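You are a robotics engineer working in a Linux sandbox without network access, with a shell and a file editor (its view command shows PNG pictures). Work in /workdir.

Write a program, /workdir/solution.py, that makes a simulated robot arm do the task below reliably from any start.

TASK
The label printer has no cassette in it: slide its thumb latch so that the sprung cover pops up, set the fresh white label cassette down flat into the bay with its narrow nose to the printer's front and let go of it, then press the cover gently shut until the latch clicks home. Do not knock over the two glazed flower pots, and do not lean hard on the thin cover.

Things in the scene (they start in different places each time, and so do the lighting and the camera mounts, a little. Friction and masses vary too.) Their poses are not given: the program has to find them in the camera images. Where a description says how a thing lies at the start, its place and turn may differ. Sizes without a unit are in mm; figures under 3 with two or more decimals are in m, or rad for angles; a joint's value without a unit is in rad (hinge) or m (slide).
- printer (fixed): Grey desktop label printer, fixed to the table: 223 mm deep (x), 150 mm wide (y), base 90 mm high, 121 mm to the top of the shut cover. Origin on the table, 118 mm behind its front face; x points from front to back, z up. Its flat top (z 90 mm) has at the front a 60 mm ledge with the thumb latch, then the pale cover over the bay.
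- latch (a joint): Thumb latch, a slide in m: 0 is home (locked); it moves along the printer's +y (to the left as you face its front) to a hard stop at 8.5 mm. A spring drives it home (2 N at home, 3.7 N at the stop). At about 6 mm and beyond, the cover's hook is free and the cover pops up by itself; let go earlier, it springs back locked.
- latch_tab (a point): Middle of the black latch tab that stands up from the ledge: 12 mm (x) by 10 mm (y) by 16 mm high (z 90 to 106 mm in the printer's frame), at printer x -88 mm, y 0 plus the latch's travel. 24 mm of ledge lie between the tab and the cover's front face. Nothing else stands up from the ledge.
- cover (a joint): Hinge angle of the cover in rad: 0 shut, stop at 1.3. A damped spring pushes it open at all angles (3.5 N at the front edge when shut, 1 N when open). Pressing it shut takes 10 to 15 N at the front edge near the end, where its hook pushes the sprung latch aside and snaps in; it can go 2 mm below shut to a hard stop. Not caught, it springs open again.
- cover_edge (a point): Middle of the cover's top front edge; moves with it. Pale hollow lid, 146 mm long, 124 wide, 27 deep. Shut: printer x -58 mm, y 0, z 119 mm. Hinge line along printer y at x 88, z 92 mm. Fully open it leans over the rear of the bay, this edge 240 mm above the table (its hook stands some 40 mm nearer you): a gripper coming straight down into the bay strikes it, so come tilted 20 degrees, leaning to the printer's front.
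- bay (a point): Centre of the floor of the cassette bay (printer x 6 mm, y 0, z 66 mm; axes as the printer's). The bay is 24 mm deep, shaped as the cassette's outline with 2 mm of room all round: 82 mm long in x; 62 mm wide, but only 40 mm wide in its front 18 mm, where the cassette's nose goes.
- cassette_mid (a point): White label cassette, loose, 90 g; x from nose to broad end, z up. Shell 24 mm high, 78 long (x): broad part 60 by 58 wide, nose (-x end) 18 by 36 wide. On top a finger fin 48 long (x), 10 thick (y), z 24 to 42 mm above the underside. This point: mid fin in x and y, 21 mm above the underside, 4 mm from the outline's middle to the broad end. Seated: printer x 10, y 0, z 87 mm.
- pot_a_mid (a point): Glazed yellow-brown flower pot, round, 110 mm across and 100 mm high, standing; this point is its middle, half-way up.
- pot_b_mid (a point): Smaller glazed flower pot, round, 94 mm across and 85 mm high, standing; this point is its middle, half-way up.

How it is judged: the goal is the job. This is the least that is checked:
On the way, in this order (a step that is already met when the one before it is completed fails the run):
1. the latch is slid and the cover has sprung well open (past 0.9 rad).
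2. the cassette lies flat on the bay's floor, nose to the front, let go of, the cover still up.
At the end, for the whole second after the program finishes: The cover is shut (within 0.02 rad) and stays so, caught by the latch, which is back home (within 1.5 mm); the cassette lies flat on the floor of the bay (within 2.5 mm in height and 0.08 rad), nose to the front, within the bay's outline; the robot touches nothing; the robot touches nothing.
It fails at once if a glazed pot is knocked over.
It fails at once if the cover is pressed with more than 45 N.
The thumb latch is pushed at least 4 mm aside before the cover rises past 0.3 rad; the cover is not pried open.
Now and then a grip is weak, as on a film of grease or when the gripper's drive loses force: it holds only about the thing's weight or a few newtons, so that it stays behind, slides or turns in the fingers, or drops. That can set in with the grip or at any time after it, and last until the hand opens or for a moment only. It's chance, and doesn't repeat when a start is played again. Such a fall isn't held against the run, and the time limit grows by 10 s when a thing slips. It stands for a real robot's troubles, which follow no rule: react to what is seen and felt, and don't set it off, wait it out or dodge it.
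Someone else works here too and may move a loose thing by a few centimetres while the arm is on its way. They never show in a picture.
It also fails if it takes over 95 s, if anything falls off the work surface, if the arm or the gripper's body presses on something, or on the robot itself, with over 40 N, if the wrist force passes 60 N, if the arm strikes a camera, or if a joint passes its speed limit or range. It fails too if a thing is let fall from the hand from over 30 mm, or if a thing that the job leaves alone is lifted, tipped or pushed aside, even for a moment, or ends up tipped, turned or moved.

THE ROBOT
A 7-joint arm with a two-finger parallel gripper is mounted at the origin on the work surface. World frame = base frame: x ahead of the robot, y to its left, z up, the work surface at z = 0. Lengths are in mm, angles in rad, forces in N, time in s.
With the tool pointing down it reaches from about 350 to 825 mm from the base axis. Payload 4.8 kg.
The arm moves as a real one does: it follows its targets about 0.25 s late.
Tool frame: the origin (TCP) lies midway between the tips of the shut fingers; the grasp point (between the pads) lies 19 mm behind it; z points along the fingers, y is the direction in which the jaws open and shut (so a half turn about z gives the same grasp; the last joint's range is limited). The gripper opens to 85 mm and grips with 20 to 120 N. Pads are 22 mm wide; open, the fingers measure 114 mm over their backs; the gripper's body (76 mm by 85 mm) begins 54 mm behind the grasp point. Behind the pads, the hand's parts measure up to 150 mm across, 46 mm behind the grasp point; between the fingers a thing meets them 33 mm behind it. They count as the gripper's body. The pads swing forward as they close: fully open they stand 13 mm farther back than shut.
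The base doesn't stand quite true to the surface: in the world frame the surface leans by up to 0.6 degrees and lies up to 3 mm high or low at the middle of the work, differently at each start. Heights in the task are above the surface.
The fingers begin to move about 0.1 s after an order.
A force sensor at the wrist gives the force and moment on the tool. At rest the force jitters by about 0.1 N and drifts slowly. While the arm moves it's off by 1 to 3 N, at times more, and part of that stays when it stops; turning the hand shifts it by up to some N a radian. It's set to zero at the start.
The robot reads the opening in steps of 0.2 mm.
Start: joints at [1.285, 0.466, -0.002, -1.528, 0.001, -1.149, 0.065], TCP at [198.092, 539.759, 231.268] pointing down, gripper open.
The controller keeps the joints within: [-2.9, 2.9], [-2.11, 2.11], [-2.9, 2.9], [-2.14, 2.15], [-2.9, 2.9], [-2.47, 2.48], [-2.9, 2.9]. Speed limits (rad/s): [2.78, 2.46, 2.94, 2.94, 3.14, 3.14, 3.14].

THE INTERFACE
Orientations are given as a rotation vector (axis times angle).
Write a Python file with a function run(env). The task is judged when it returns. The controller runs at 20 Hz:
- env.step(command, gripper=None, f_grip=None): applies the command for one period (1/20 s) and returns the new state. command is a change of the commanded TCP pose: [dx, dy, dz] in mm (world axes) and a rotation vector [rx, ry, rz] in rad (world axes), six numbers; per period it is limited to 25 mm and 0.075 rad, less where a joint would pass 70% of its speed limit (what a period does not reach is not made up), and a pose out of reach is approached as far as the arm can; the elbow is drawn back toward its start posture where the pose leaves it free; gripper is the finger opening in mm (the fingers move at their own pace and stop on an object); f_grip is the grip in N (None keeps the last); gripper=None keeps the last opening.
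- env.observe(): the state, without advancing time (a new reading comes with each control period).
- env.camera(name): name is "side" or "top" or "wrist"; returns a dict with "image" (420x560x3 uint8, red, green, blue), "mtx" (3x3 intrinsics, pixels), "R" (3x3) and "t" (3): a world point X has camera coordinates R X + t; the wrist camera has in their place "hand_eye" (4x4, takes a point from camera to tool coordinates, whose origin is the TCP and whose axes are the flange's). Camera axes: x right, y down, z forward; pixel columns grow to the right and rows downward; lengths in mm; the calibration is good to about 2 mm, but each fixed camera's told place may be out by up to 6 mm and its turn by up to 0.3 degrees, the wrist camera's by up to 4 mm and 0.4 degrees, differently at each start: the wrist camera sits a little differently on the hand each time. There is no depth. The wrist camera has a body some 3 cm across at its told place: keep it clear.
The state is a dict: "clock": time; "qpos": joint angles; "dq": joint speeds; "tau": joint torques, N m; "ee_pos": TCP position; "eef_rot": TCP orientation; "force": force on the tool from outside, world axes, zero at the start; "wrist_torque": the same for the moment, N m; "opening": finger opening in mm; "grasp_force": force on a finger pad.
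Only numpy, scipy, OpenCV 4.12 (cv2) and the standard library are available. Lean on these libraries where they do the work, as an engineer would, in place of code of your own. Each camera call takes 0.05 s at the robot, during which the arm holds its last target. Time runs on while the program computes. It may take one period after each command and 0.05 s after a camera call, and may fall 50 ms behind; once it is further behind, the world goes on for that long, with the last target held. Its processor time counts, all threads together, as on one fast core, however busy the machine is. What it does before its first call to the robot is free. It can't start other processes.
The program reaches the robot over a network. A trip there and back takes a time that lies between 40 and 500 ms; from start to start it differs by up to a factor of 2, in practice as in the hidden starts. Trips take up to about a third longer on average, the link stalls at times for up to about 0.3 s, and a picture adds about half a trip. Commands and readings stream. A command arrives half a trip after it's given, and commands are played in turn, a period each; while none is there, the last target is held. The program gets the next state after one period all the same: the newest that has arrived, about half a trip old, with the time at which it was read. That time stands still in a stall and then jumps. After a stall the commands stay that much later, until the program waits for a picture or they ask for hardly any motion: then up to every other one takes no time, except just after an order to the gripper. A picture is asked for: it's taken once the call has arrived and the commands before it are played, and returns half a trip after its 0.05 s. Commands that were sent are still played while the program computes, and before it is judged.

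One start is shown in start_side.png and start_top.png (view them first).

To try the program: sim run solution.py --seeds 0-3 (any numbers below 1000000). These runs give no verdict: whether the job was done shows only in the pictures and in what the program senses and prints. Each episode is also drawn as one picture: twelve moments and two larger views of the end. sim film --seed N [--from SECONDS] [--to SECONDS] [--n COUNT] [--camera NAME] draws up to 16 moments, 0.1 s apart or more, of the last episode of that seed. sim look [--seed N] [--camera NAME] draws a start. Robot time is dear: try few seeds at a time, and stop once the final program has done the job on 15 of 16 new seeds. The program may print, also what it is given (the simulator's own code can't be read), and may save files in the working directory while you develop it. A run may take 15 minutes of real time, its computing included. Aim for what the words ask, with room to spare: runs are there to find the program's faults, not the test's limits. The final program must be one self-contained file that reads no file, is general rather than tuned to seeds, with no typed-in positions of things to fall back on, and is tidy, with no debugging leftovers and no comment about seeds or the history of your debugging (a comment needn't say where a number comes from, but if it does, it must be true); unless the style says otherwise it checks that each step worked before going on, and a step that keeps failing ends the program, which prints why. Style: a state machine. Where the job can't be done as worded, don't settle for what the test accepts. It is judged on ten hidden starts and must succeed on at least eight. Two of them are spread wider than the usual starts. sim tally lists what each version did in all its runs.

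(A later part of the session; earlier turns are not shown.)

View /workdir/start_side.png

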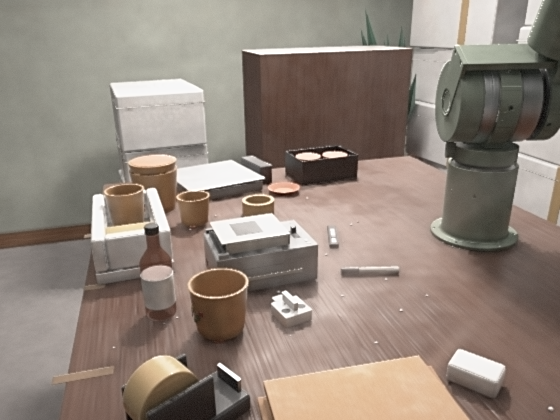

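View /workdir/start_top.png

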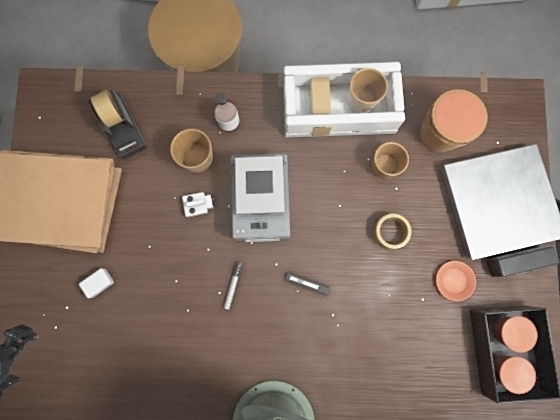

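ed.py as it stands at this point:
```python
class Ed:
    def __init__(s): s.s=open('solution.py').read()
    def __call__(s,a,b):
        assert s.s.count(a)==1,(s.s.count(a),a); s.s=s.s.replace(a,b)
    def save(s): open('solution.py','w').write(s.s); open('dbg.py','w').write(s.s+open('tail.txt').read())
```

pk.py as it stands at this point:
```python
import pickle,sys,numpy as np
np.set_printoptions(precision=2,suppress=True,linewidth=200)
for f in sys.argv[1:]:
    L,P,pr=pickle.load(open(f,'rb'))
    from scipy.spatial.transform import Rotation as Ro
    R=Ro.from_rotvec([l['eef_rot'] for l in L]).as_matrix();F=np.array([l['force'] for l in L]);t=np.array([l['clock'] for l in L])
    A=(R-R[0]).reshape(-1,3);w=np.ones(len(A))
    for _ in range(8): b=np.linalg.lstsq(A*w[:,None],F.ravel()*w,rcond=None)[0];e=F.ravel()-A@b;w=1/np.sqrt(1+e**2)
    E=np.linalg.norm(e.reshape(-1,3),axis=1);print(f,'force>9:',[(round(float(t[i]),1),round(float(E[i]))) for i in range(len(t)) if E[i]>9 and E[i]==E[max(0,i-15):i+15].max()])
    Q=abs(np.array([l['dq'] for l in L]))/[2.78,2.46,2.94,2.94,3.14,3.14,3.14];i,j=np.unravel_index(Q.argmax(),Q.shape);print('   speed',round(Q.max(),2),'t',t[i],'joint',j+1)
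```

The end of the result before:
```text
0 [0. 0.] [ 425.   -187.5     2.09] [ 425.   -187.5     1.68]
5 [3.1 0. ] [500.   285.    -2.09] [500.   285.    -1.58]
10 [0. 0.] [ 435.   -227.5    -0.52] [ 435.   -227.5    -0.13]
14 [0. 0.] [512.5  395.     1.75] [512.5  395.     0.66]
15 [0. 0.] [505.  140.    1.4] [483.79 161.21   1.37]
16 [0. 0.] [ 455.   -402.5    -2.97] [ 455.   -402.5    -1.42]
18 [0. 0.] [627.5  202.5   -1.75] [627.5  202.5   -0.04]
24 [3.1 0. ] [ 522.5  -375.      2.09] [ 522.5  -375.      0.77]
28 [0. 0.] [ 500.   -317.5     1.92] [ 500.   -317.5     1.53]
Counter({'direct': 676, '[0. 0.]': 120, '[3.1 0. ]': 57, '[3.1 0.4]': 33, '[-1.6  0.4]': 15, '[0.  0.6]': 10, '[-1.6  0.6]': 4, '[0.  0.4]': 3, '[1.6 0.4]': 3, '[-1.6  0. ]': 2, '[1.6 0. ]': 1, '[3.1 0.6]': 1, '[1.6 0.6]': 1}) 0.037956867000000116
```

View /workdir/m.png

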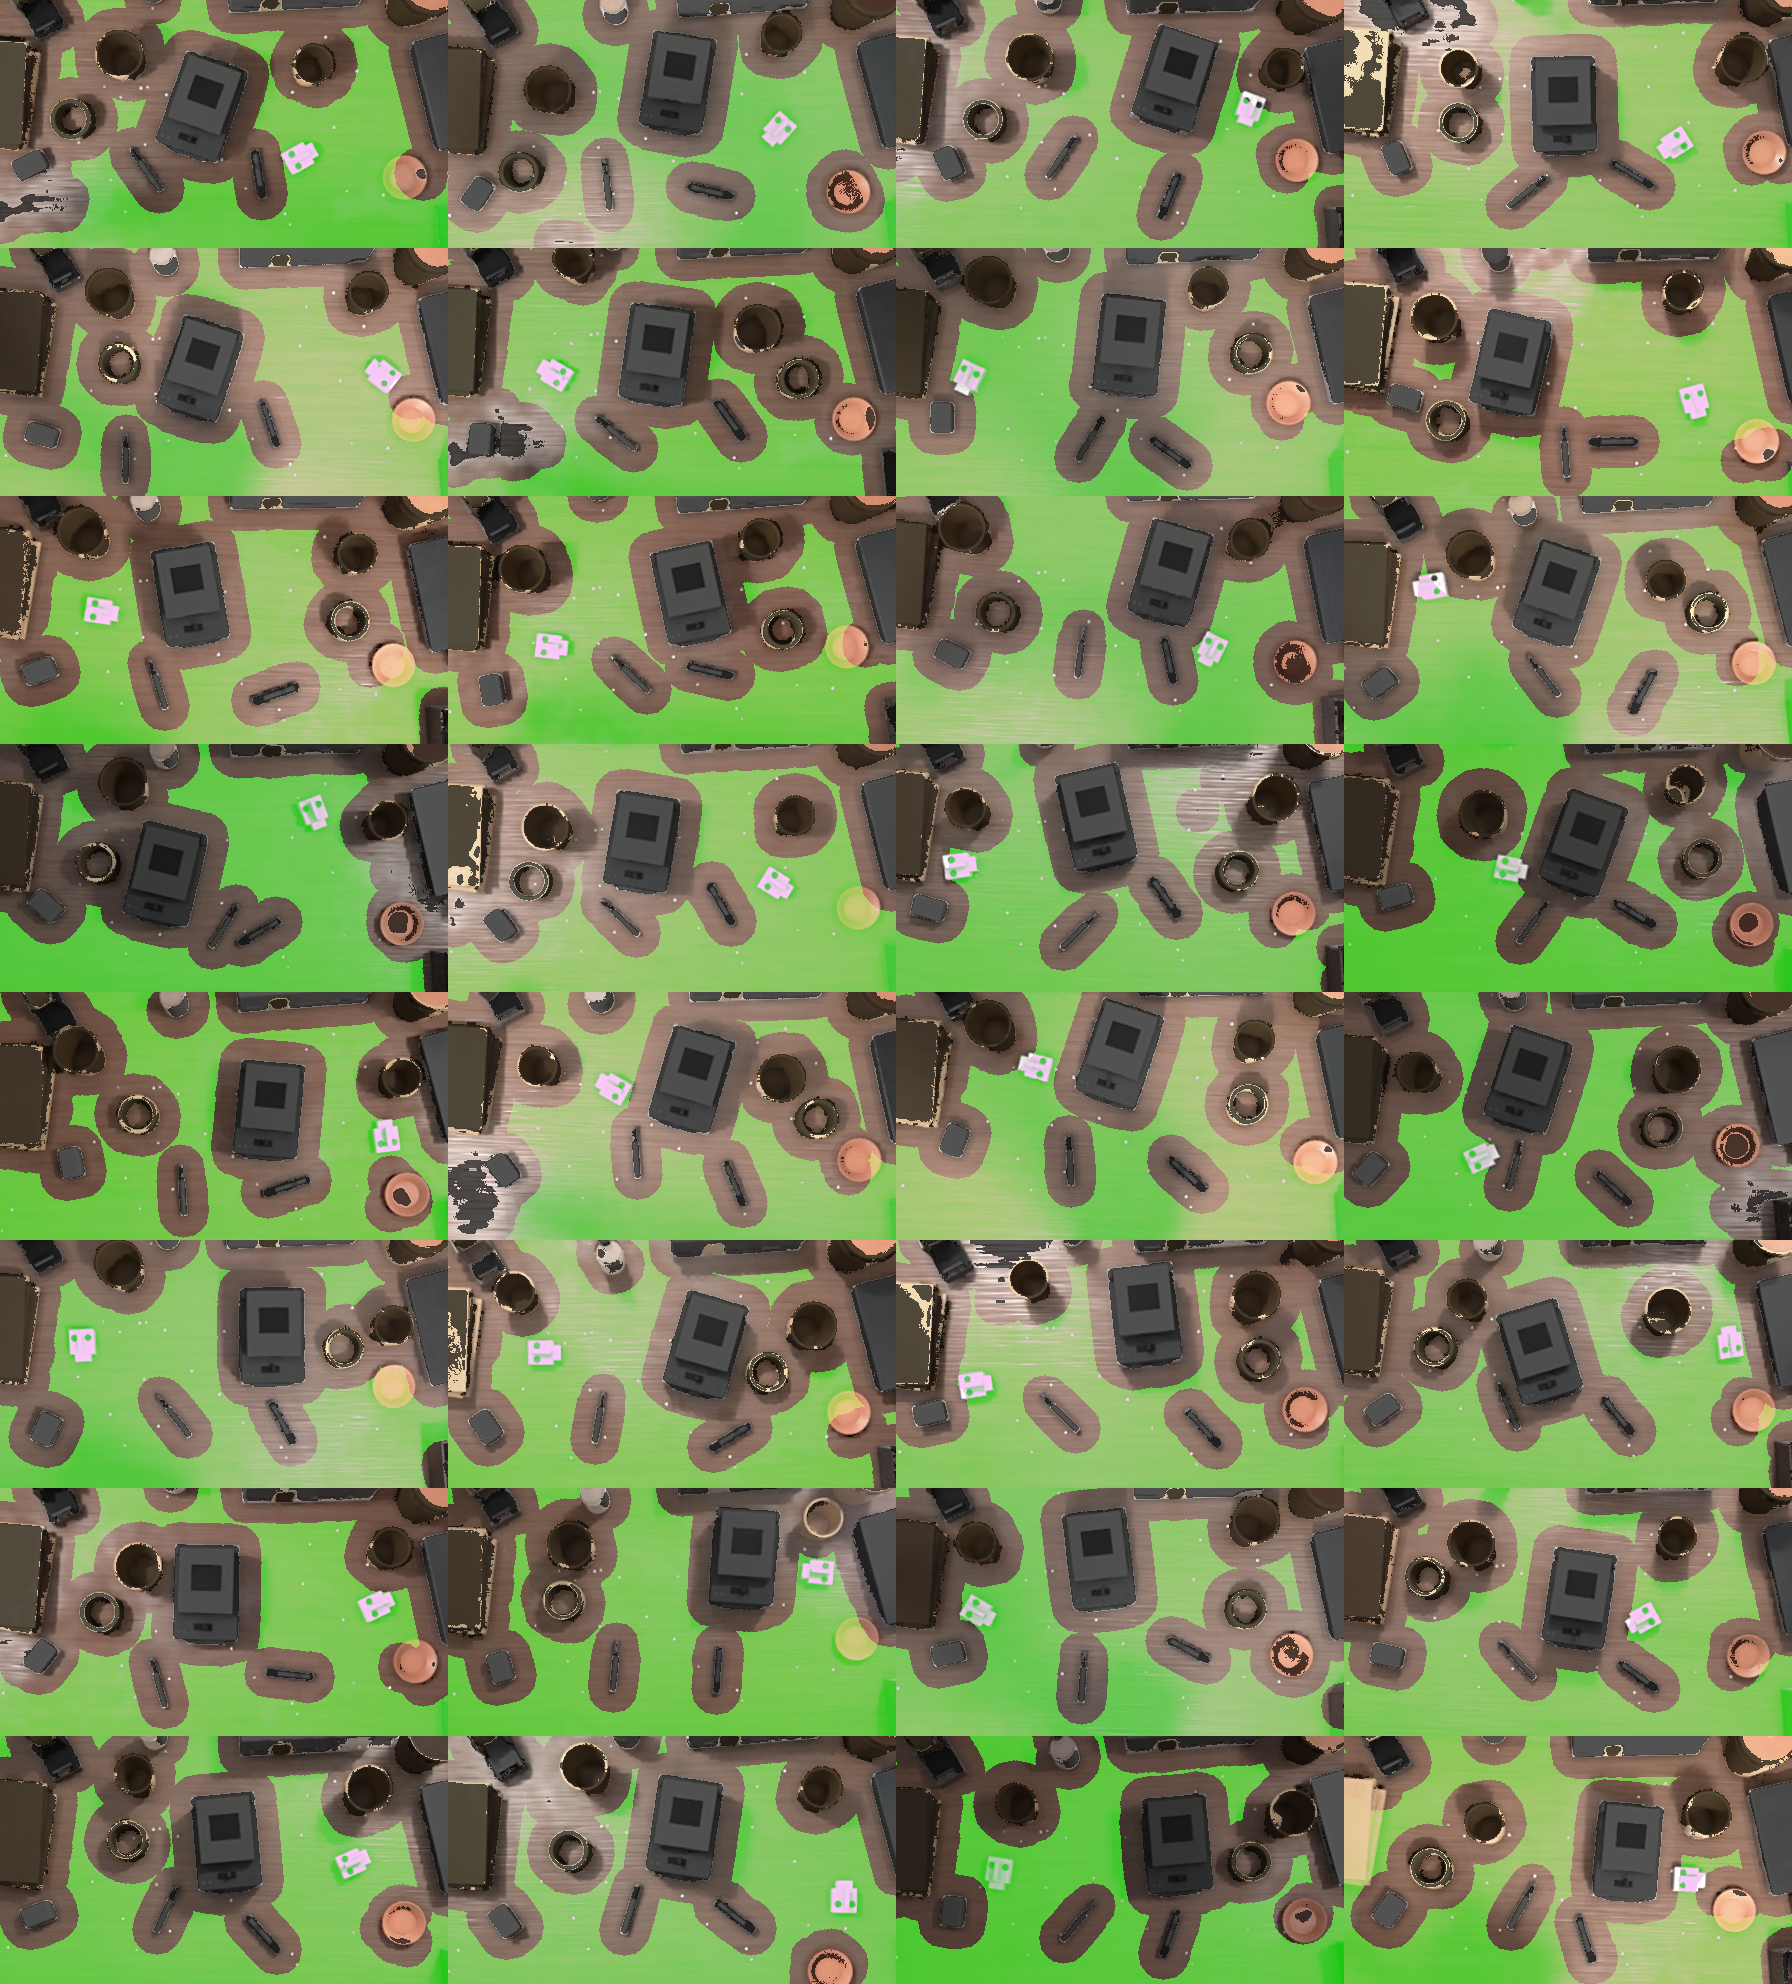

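```bash
cd /workdir; python3 - <<'E'
from ed import Ed
R=Ed()
R('''    free = ((redness > 0.35 * np.median(redness)) & (yellowness < np.median(yellowness) + 0.03)
            & (brightness < 1.7 * np.median(brightness))).astype(np.uint8)''','''    free = ((redness > 0.35 * np.median(redness)) & (redness < np.median(redness) + 0.04)
            & (yellowness < np.median(yellowness) + 0.03)
            & (brightness < 1.7 * np.median(brightness))).astype(np.uint8)''')
R('''        if not on_printer(self.printer, self.cassette):
            self.spot = self.cassette[:3, 3]
        if self.staging is not None or not on_printer(self.printer, self.cassette):
            self.resting = self.cassette if self.staging is None else self.staging
''','')
R('''            self.resting = self.resting if on_printer(self.printer, self.cassette) else self.cassette
            return self.set_down
        return self.carry if self.staging is None else self.set_down
''','''            return self.set_down
        if self.staging is None:
            return self.carry
        self.resting = self.staging
        return self.set_down
''')
R('''        if on_table:
            self.spot = self.cassette[:3, 3]
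        self.grip, self.staging = self.scene.plan_grasp(self.cassette, self.spot)
''','''        self.grip, self.staging = self.plan_grasp()
''')
R('''        self.cassette = found
        return self.approach if np.linalg.norm(moved''','''        self.cassette = found
        if on_table:
            self.resting = found
        return self.approach if np.linalg.norm(moved''')
R("grip, _ = self.scene.plan_grasp(self.cassette, self.spot)","grip, _ = self.plan_grasp()")
R('''    def travel(self''','''    def plan_grasp(self):
        near = self.resting if on_printer(self.printer, self.cassette) else self.cassette
        return self.scene.plan_grasp(self.cassette, near[:3, 3])

    def travel(self''')
R("        self.spot = None            # its last place on the table\n","")
R("# the pose to give it if it must be set down","# where on the table to put it if it must be set down")
R("self.spot = self.cassette[:3, 3]\n        self.scene","self.resting = self.cassette\n        self.scene")
R("self.held, self.spot[2])","self.held, self.resting[2, 3])")
R("if room > MARGIN:\n                    found","if room > MARGIN + 3 and reach(staging @ LOADING_GRIP.hand) > REACH[0] + 40:\n                    found")
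R.save()
E
OMP_NUM_THREADS=1 python3 t4.py | tail -3; rm d/r_*; sim run dbg.py --seeds 18,12,15,24 > o.txt; cat o.txt; python3 pk.py d/r_*
```

```text
24 [3.1 0. ] [ 522.5  -375.      2.09] [ 522.5  -375.      0.77]
28 [0. 0.] [ 500.   -317.5     1.92] [ 500.   -317.5     1.53]
Counter({'direct': 676, '[0. 0.]': 120, '[3.1 0. ]': 57, '[3.1 0.4]': 31, '[-1.6  0.4]': 15, '[0.  0.6]': 10, '[-1.6  0.6]': 4, '[0.  0.4]': 3, '[1.6 0.4]': 3, '[-1.6  0. ]': 2, '[1.6 0.6]': 2, '[1.6 0. ]': 1, 'there is no room to grip the cassette where it lies': 1, '[3.1 0.6]': 1}) 0.03624665599999943
seed 18: ran (74.64 s, 0.21 s of it while the program computed)
  peaks (forces smoothed over 0.04 s; joint_speed as a share of its limit): {'wrist_N': 18.01, 'joint_speed': 0.45}; upsets: ['cassette was moved 35 mm at 14.5 s']
  printed:
      0.0 s  survey
      0.2 s  locate_printer
            fit 1.0 [612.988  26.837 160.103  -0.316   0.368  -0.   ] d [-3.152 -0.84   0.792 -0.002  0.    -0.001]
            fit 1.0 [624.72   20.823   2.315  -0.297   0.     -0.   ] d [-2.126 -2.454  2.315  0.017  0.    -0.   ]
            fit 0.94 [624.803  20.829 120.699  -0.297   0.001   0.001] d [ 0.08   0.029 -0.616  0.     0.001  0.001]
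      4.3 s  unlatch
            guard 7.5 True goal [-94. -25.  96.] err [0.019 0.366 1.241] maxF 1.0
            guard 9.0 True goal [-94. -15.  96.] err [-1.214 -0.633 -0.328] maxF 4.6
            guard 10.7 True goal [-94.   -9.5  96. ] err [0.174 0.288 0.852] maxF 5.1
     12.9 s  find_cassette
            fit 0.98 [626.076 249.021   0.932  -1.781   0.006  -0.012] d [ 1.212 -1.232  0.932 -0.035  0.006 -0.012]
     16.6 s  approach
            fit 0.98 [625.096 249.228   2.162  -1.786   0.002  -0.01 ] d [ 0.009 -1.016  1.218 -0.005 -0.005  0.002]
     21.1 s  grasp
            guard 22.9 True goal [-68.868 215.919  33.514] err [0.149 0.437 0.92 ] maxF 0.9
            guard 23.9 True goal [-68.872 215.917  29.514] err [0.19  0.416 0.675] maxF 0.7
            fit 0.0 [626.918 249.822  34.634  -1.786  -0.001  -0.005] d [ 0.  0.  0. -0. -0.  0.]
            fit 0.98 [626.592 248.35   34.19   -1.789   0.042  -0.005] d [ 1.508 -0.002 -0.443 -0.003  0.044 -0.   ]
     25.4 s  set_down
            fit 0.0 [583.808 205.314  32.095  -1.408   0.043   0.001] d [ 0.  0.  0. -0. -0.  0.]
            fit 1.0 [583.665 206.329  32.162  -1.406   0.015   0.001] d [-1.021  0.024  0.111  0.002 -0.028 -0.   ]
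            guard 30.1 True goal [-95.71  163.219  33.895] err [-0.272  0.367  0.778] maxF 0.9
            guard 31.4 True goal [-95.714 163.218  29.895] err [0.177 0.411 0.696] maxF 0.6
     32.3 s  approach
            fit 0.99 [584.228 206.813   2.093  -1.405   0.007   0.   ] d [-0.192  0.556  1.161  0.001  0.007  0.   ]
     37.3 s  grasp
            guard 39.1 True goal [-97.087 167.352  33.474] err [-0.048  0.159  0.654] maxF 0.9
            guard 40.1 True goal [-97.091 167.35   29.474] err [0.109 0.339 0.695] maxF 0.8
            fit 1.0 [585.611 208.031  34.749  -1.404   0.006   0.003] d [ 0.12   0.095  1.865  0.     0.    -0.   ]
            fit 1.0 [585.468 208.568  33.386  -1.403  -0.014   0.002] d [-0.441  0.038  0.505  0.001 -0.02  -0.001]
     41.6 s  carry
            fit 1.0 [607.068  34.561 137.786  -0.347  -0.015  -0.007] d [0.025 0.014 1.789 0.002 0.    0.   ]
            fit 0.99 [607.348  34.394 135.22   -0.345   0.001  -0.007] d [ 0.383 -0.03  -0.772  0.004  0.015 -0.   ]
     44.6 s  insert
            fit 1.0 [638.337  18.313 117.115  -0.297   0.003   0.001] d [ 0.029  0.051  2.379 -0.003  0.     0.   ]
            fit 0.83 [639.176  18.02  114.615  -0.293   0.041   0.001] d [ 0.908  0.011 -0.124  0.002  0.038  0.   ]
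            guard 48.7 True goal [  8.078  -0.034 117.533] err [-0.    -0.754  0.411] maxF 0.7
            guard 50.1 True goal [ 8.078 -0.034 99.533] err [1.649 0.682 1.448] maxF 5.1
            guard 51.2 False goal [ 8.078 -0.034 95.833] err [-0.966  0.201  1.323] maxF 12.3
            fit 0.68 [636.804  17.992  70.75   -0.3     0.003  -0.001] d [ 0.257  0.05   2.209 -0.005  0.    -0.   ]
            fit 0.48 [635.174  18.405  68.316  -0.293  -0.035  -0.001] d [-1.431 -0.027 -0.221  0.001 -0.038 -0.   ]
            fit 0.49 [637.673  17.62   68.062  -0.298   0.062  -0.002] d [-8.016  0.01  -0.581 -0.004 -0.191 -0.001]
            fit 0.47 [631.926  19.41   69.563  -0.286  -0.178   0.004] d [ 3.877 -0.068  1.875  0.008  0.069  0.   ]
            fit 0.42 [644.032  15.521  67.913  -0.29    0.326  -0.006] d [-11.165  -0.085  -1.758   0.004  -0.177  -0.   ]
            fit 0.4 [618.893  23.413  74.347  -0.291  -0.312   0.004] d [-2.163 -0.069  2.546  0.002  0.185 -0.   ]
     51.4 s  the cassette has not reached the bay's floor
     52.4 s  insert
            fit 0.92 [639.728  17.647 118.107  -0.3     0.005   0.   ] d [ 2.033  0.082  3.503 -0.005  0.    -0.   ]
            fit 0.88 [640.914  17.302 116.023  -0.298   0.055   0.   ] d [ 3.259  0.095  1.413 -0.004  0.05  -0.   ]
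            guard 55.0 True goal [  4.824  -0.155 118.256] err [0.028 0.3   0.424] maxF 0.9
            guard 56.4 True goal [  4.824  -0.155 100.256] err [-0.154  0.267  0.329] maxF 0.7
            guard 57.9 True goal [ 4.824 -0.155 96.556] err [-0.218  0.216  0.256] maxF 3.8
            fit 1.0 [637.436  17.94   71.391  -0.297   0.054   0.   ] d [ 0.032 -0.026  1.444 -0.002  0.     0.   ]
            fit 0.73 [637.101  18.034  69.185  -0.295   0.051   0.   ] d [-0.436 -0.034 -0.74  -0.001 -0.003  0.   ]
            fit 0.89 [637.698  17.828  69.326  -0.295   0.068  -0.001] d [-8.782 -0.032 -0.894 -0.    -0.237 -0.   ]
     58.1 s  release
            fit 0.93 [636.389  17.878  66.981  -0.295  -0.009  -0.004] d [-1.342 -0.274 -1.116 -0.001 -0.01  -0.004]
     60.0 s  shut_cover
            guard 64.0 True goal [102.241  -0.    224.485] err [-0.342  0.78  -0.133] maxF 1.0
            guard 69.5 True goal [-31.   0. 120.] err [-0.101  0.21   0.513] maxF 7.0
            guard 71.2 True goal [-31.  -0. 117.] err [-0.361  0.399  0.316] maxF 7.5
     72.2 s  check_shut
            fit 1.0 [628.762  19.361   2.512  -0.296   0.002  -0.001] d [ 0.864 -1.09   0.423 -0.001  0.001 -0.001]
     73.3 s  the cassette is loaded and the cover is shut
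    corr [ 3.15   0.847 -0.793  0.002 -0.     0.001] qmax [1.285 1.152 0.805 1.931 0.545 1.458 2.144]
seed 12: stopped at 32.07 s: the force at the wrist passed 60 N (32.07 s, 0.08 s of it while the program computed)
  peaks (forces smoothed over 0.04 s; joint_speed as a share of its limit): {'wrist_N': 62.82, 'joint_speed': 0.66}
  printed:
      0.0 s  survey
      0.1 s  locate_printer
            fit 1.0 [473.725 137.908 161.575  -0.21    0.369  -0.   ] d [ 0.471  0.053  0.796 -0.     0.     0.   ]
            fit 1.0 [484.633 135.717   1.394  -0.224   0.     -0.   ] d [-0.508  0.625  1.394 -0.015  0.    -0.   ]
            fit 0.98 [484.686 135.714 119.911  -0.227   0.01   -0.006] d [ 0.053  0.008 -0.483 -0.003  0.01  -0.006]
      3.6 s  unlatch
            guard 6.6 True goal [-94. -25.  96.] err [-0.002  0.193  0.921] maxF 0.8
            guard 8.1 True goal [-94. -15.  96.] err [-0.13   0.125  0.429] maxF 4.0
            guard 9.9 True goal [-94.   -9.5  96. ] err [-0.15   0.055  0.501] maxF 7.6
     12.1 s  find_cassette
            fit 1.0 [ 643.396 -224.066    1.019    0.384   -0.001   -0.003] d [ 1.161  0.571  1.019  0.035 -0.001 -0.003]
     15.1 s  approach
            fit 1.0 [ 644.11  -224.002    1.987    0.384    0.004   -0.003] d [ 0.685 -0.211  0.968  0.     0.005 -0.   ]
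     16.6 s  grasp
            guard 18.5 True goal [ 233.774 -315.188   31.195] err [0.133 0.632 0.762] maxF 0.7
            guard 19.5 True goal [ 233.737 -315.161   27.196] err [-0.015  0.477  0.338] maxF 0.5
            fit 1.0 [ 643.494 -223.94    34.547    0.383    0.006   -0.005] d [ 0.     0.119  1.46  -0.     0.    -0.   ]
            fit 1.0 [ 643.434 -224.04    33.592    0.383    0.003   -0.006] d [-0.1    0.054  0.506  0.    -0.003 -0.001]
     20.9 s  carry
            fit 1.0 [476.404 132.832 141.717  -0.201   0.009  -0.013] d [-2.457  0.01  -1.12   0.001  0.    -0.   ]
            fit 0.89 [474.448 133.108 141.009  -0.203  -0.076  -0.015] d [-4.435 -0.103 -1.812 -0.    -0.085 -0.002]
     26.0 s  insert
            fit 0.94 [500.35  128.47  115.136  -0.218  -0.019  -0.007] d [-0.127  0.079  2.02   0.001  0.    -0.   ]
            fit 0.89 [500.262 128.45  113.529  -0.219  -0.022  -0.008] d [-0.178  0.052  0.411  0.    -0.003 -0.001]
            guard 31.3 True goal [ 10.829  -0.114 119.238] err [ 5.705 -5.091 -0.163] maxF 3.5
    corr [-0.471 -0.053 -0.796  0.    -0.    -0.   ] qmax [1.285 0.738 0.64  2.139 0.335 1.149 1.082]
seed 15: ran (49.64 s, 0.08 s of it while the program computed)
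  peaks (forces smoothed over 0.04 s; joint_speed as a share of its limit): {'wrist_N': 15.19, 'joint_speed': 0.52}
  printed:
      0.0 s  survey
      0.2 s  locate_printer
            fit 1.0 [536.84   -9.51  160.773  -0.315   0.368   0.002] d [-0.356  3.365  0.381  0.001  0.001  0.   ]
            fit 1.0 [549.792 -14.697  -1.423  -0.316  -0.     -0.   ] d [ 1.313  3.374 -1.423 -0.001 -0.    -0.   ]
            fit 0.94 [549.917 -14.687 116.641  -0.317   0.006   0.001] d [ 0.115  0.047 -0.935 -0.002  0.006  0.001]
      4.0 s  unlatch
            guard 7.3 True goal [-94. -25.  96.] err [0.24  0.405 2.704] maxF 0.7
            guard 9.1 True goal [-94. -15.  96.] err [-1.606 -1.094  0.054] maxF 4.5
            guard 11.1 True goal [-94.   -9.5  96. ] err [ 0.773 -0.107  0.948] maxF 5.2
     13.6 s  find_cassette
            fit 0.99 [482.598 165.472  -3.195   1.396   0.001  -0.001] d [ 0.482 -0.015 -3.195 -0.     0.001 -0.001]
     16.4 s  approach
            fit 1.0 [483.387 166.186  -2.379   1.397   0.004  -0.   ] d [ 0.841 -0.653  0.815  0.001  0.003  0.   ]
     19.1 s  grasp
            guard 20.9 True goal [-120.463  152.117   34.131] err [0.463 0.332 0.763] maxF 0.9
            guard 21.9 True goal [-120.483  152.113   30.131] err [0.213 0.631 0.443] maxF 0.4
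            fit 1.0 [484.615 166.471  31.573   1.397   0.006  -0.005] d [-0.246  0.046  2.524  0.     0.    -0.   ]
            fit 0.99 [484.554 166.174  30.004   1.396  -0.006  -0.006] d [-0.558  0.063  0.957 -0.    -0.012 -0.001]
     23.4 s  carry
            fit 1.0 [525.629  -9.767 131.394  -0.306  -0.008  -0.004] d [-0.036 -0.029  1.878 -0.001  0.    -0.   ]
            fit 0.92 [525.783  -9.831 128.875  -0.302  -0.002  -0.004] d [ 0.15  -0.035 -0.64   0.002  0.005 -0.001]
     27.0 s  insert
            fit 1.0 [559.166 -20.903 112.348  -0.322   0.006   0.001] d [-0.026 -0.036  2.451 -0.004  0.    -0.   ]
            fit 0.76 [558.056 -20.476 110.349  -0.315  -0.039   0.002] d [-1.226  0.019  0.46   0.004 -0.045  0.001]
            guard 31.1 True goal [  8.14   -0.064 116.102] err [ 0.09  -0.287  0.392] maxF 0.6
            guard 32.4 True goal [ 8.14  -0.064 98.102] err [0.069 0.14  0.497] maxF 0.7
            guard 33.3 False goal [ 8.14  -0.064 94.402] err [0.55  0.105 2.554] maxF 7.9
            fit 1.0 [559.687 -21.089  67.5    -0.327   0.007   0.001] d [-0.118  0.009  2.34  -0.009  0.     0.   ]
            fit 0.86 [559.73  -21.053  64.831  -0.325   0.011   0.001] d [-0.106  0.055 -0.329 -0.006  0.004  0.   ]
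     33.4 s  release
            fit 0.87 [559.741 -21.415  60.985  -0.325  -0.006  -0.003] d [ 0.702  0.015 -2.469 -0.006 -0.011 -0.004]
     35.3 s  shut_cover
            guard 39.2 True goal [102.241   0.    224.485] err [-0.316  0.291  6.191] maxF 1.3
            guard 44.6 True goal [-31.   0. 120.] err [0.578 0.118 0.733] maxF 7.5
            guard 46.0 True goal [-31.   0. 117.] err [-0.198  0.333  0.286] maxF 4.1
     47.0 s  check_shut
            fit 1.0 [549.857 -18.901  -2.799  -0.322   0.002   0.001] d [ 0.2   -0.756 -0.199 -0.004 -0.003  0.001]
     48.3 s  the cassette is loaded and the cover is shut
    corr [ 0.351 -3.365 -0.38  -0.001 -0.001 -0.   ] qmax [1.285 0.634 0.682 2.02  0.569 1.318 1.748]
seed 24: ran (63.78 s, 0.13 s of it while the program computed)
  peaks (forces smoothed over 0.04 s; joint_speed as a share of its limit): {'wrist_N': 42.45, 'joint_speed': 0.6}; upsets: ['cassette was moved 35 mm at 14.1 s']
  printed:
      0.0 s  survey
      0.2 s  locate_printer
            fit 1.0 [533.847  75.961 158.466   0.004   0.369  -0.   ] d [ 2.227  2.83  -3.07   0.004  0.001  0.001]
            fit 1.0 [550.749  67.528  -0.087   0.006   0.      0.   ] d [ 8.249 -4.972 -0.087  0.006  0.     0.   ]
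            fit 0.98 [550.824  67.525 118.248   0.007   0.011   0.007] d [ 0.077 -0.003 -0.665  0.001  0.011  0.007]
      3.9 s  unlatch
            guard 6.9 True goal [-94. -25.  96.] err [0.088 0.046 1.266] maxF 0.9
            guard 8.4 True goal [-94. -15.  96.] err [ 0.291 -0.81   0.544] maxF 4.3
            guard 10.2 True goal [-94.   -9.5  96. ] err [ 0.103 -0.365  0.638] maxF 3.2
     12.6 s  find_cassette
            fit 0.98 [ 498.438 -368.584   -6.596    2.033    0.011   -0.01 ] d [ 2.007  0.645 -6.596 -0.061  0.011 -0.01 ]
     15.5 s  approach
            fit 0.91 [ 500.807 -369.365   -3.247    2.035    0.002   -0.011] d [-1.719 -1.805  3.351  0.002 -0.009 -0.001]
     17.5 s  grasp
            guard 19.3 True goal [ -50.134 -433.001   28.908] err [-0.068  0.546  0.631] maxF 0.7
            guard 20.4 True goal [ -50.173 -433.033   24.908] err [0.383 0.27  1.303] maxF 0.4
            fit 0.0 [ 499.822 -368.21    24.291    2.035    0.002   -0.011] d [ 0.  0.  0.  0. -0.  0.]
            fit 0.81 [ 498.889 -366.228   24.105    2.033    0.003   -0.011] d [ 2.19  -0.051 -0.191 -0.002  0.001 -0.001]
     22.0 s  set_down
            fit 0.0 [ 498.355 -365.634   22.401    1.455    0.001    0.001] d [ 0.  0.  0.  0. -0. -0.]
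            fit 0.83 [ 498.351 -365.535   22.136    1.455    0.006    0.   ] d [ 0.097  0.015 -0.265  0.     0.005 -0.001]
            guard 25.7 True goal [ -51.162 -431.855   26.818] err [-0.145  0.573  0.552] maxF 0.9
            guard 26.2 False goal [ -51.201 -431.887   22.819] err [-0.471  0.611  2.79 ] maxF 12.9
     27.0 s  approach
            fit 1.0 [ 497.581 -369.027   -3.049    1.456    0.008   -0.001] d [-3.748  0.098  3.548  0.     0.008 -0.001]
     31.8 s  grasp
            guard 33.6 True goal [ -52.477 -436.457   33.078] err [0.116 0.501 1.005] maxF 0.7
            guard 34.7 True goal [ -52.516 -436.489   29.079] err [0.061 0.529 0.713] maxF 0.5
            fit 1.0 [ 498.643 -369.764   30.074    1.456    0.006   -0.004] d [ 0.067  0.089  1.16   0.     0.    -0.   ]
     36.2 s  carry
            fit 1.0 [516.944  58.765 130.195   0.035  -0.      0.015] d [-0.021 -0.023 -0.25  -0.     0.    -0.   ]
     39.8 s  insert
            fit 1.0 [558.424  64.698 113.842   0.004   0.011   0.007] d [ 0.02  -0.042  0.268  0.001  0.    -0.   ]
            guard 45.0 True goal [  7.934  -0.025 115.765] err [-1.225 -0.535 -0.685] maxF 0.9
            guard 46.5 True goal [ 7.934 -0.025 97.765] err [-1.041 -0.454 -0.545] maxF 0.7
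            guard 47.3 False goal [ 7.934 -0.025 94.065] err [-0.977 -0.454  1.828] maxF 40.8
            fit 1.0 [557.04   64.682  68.52    0.003   0.008   0.007] d [-0.063  0.046 -0.003 -0.     0.    -0.   ]
     47.5 s  release
            fit 1.0 [557.217  65.125  65.63    0.003   0.001   0.019] d [-0.896  0.001 -1.756 -0.    -0.009  0.011]
     49.6 s  shut_cover
            guard 53.8 True goal [102.241  -0.    224.485] err [-0.97  -0.456  4.958] maxF 0.8
            guard 59.2 True goal [-31.   0. 120.] err [-0.827 -0.247 -0.534] maxF 6.1
            guard 60.6 False goal [-31.   0. 117.] err [-1.338 -0.364 -0.34 ] maxF 12.4
     61.6 s  check_shut
            fit 1.0 [548.981  64.584   0.507   0.      0.01    0.009] d [ 0.229 -1.035 -0.789 -0.003  0.     0.001]
     62.4 s  the cassette is loaded and the cover is shut
    corr [-2.236 -2.82   3.074 -0.004 -0.001 -0.001] qmax [1.285 0.892 0.71  2.053 0.464 1.371 2.206]
seed 12 drawn, picture: /workdir/pics/film_12_12.png
seed 15 drawn, picture: /workdir/pics/film_12_15.png
seed 18 drawn, picture: /workdir/pics/film_12_18.png
seed 24 drawn, picture: /workdir/pics/film_12_24.png
4 run
d/r_485_135.pkl force>9: [(10.7, 11), (20.2, 14), (32.0, 44), (32.0, 44)]
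   speed 0.66 t 23.65 joint 1
d/r_549_66.pkl force>9: [(10.7, 13), (21.0, 31), (26.3, 31), (47.7, 42), (58.2, 10), (60.8, 16)]
   speed 0.6 t 39.3167 joint 7
d/r_550_-18.pkl force>9: [(11.6, 14), (22.2, 22), (33.5, 9), (43.6, 14)]
   speed 0.52 t 36.1 joint 6
d/r_628_21.pkl force>9: [(11.2, 11), (51.9, 13), (68.7, 9), (71.4, 10)]
   speed 0.45 t 34.5667 joint 7
```

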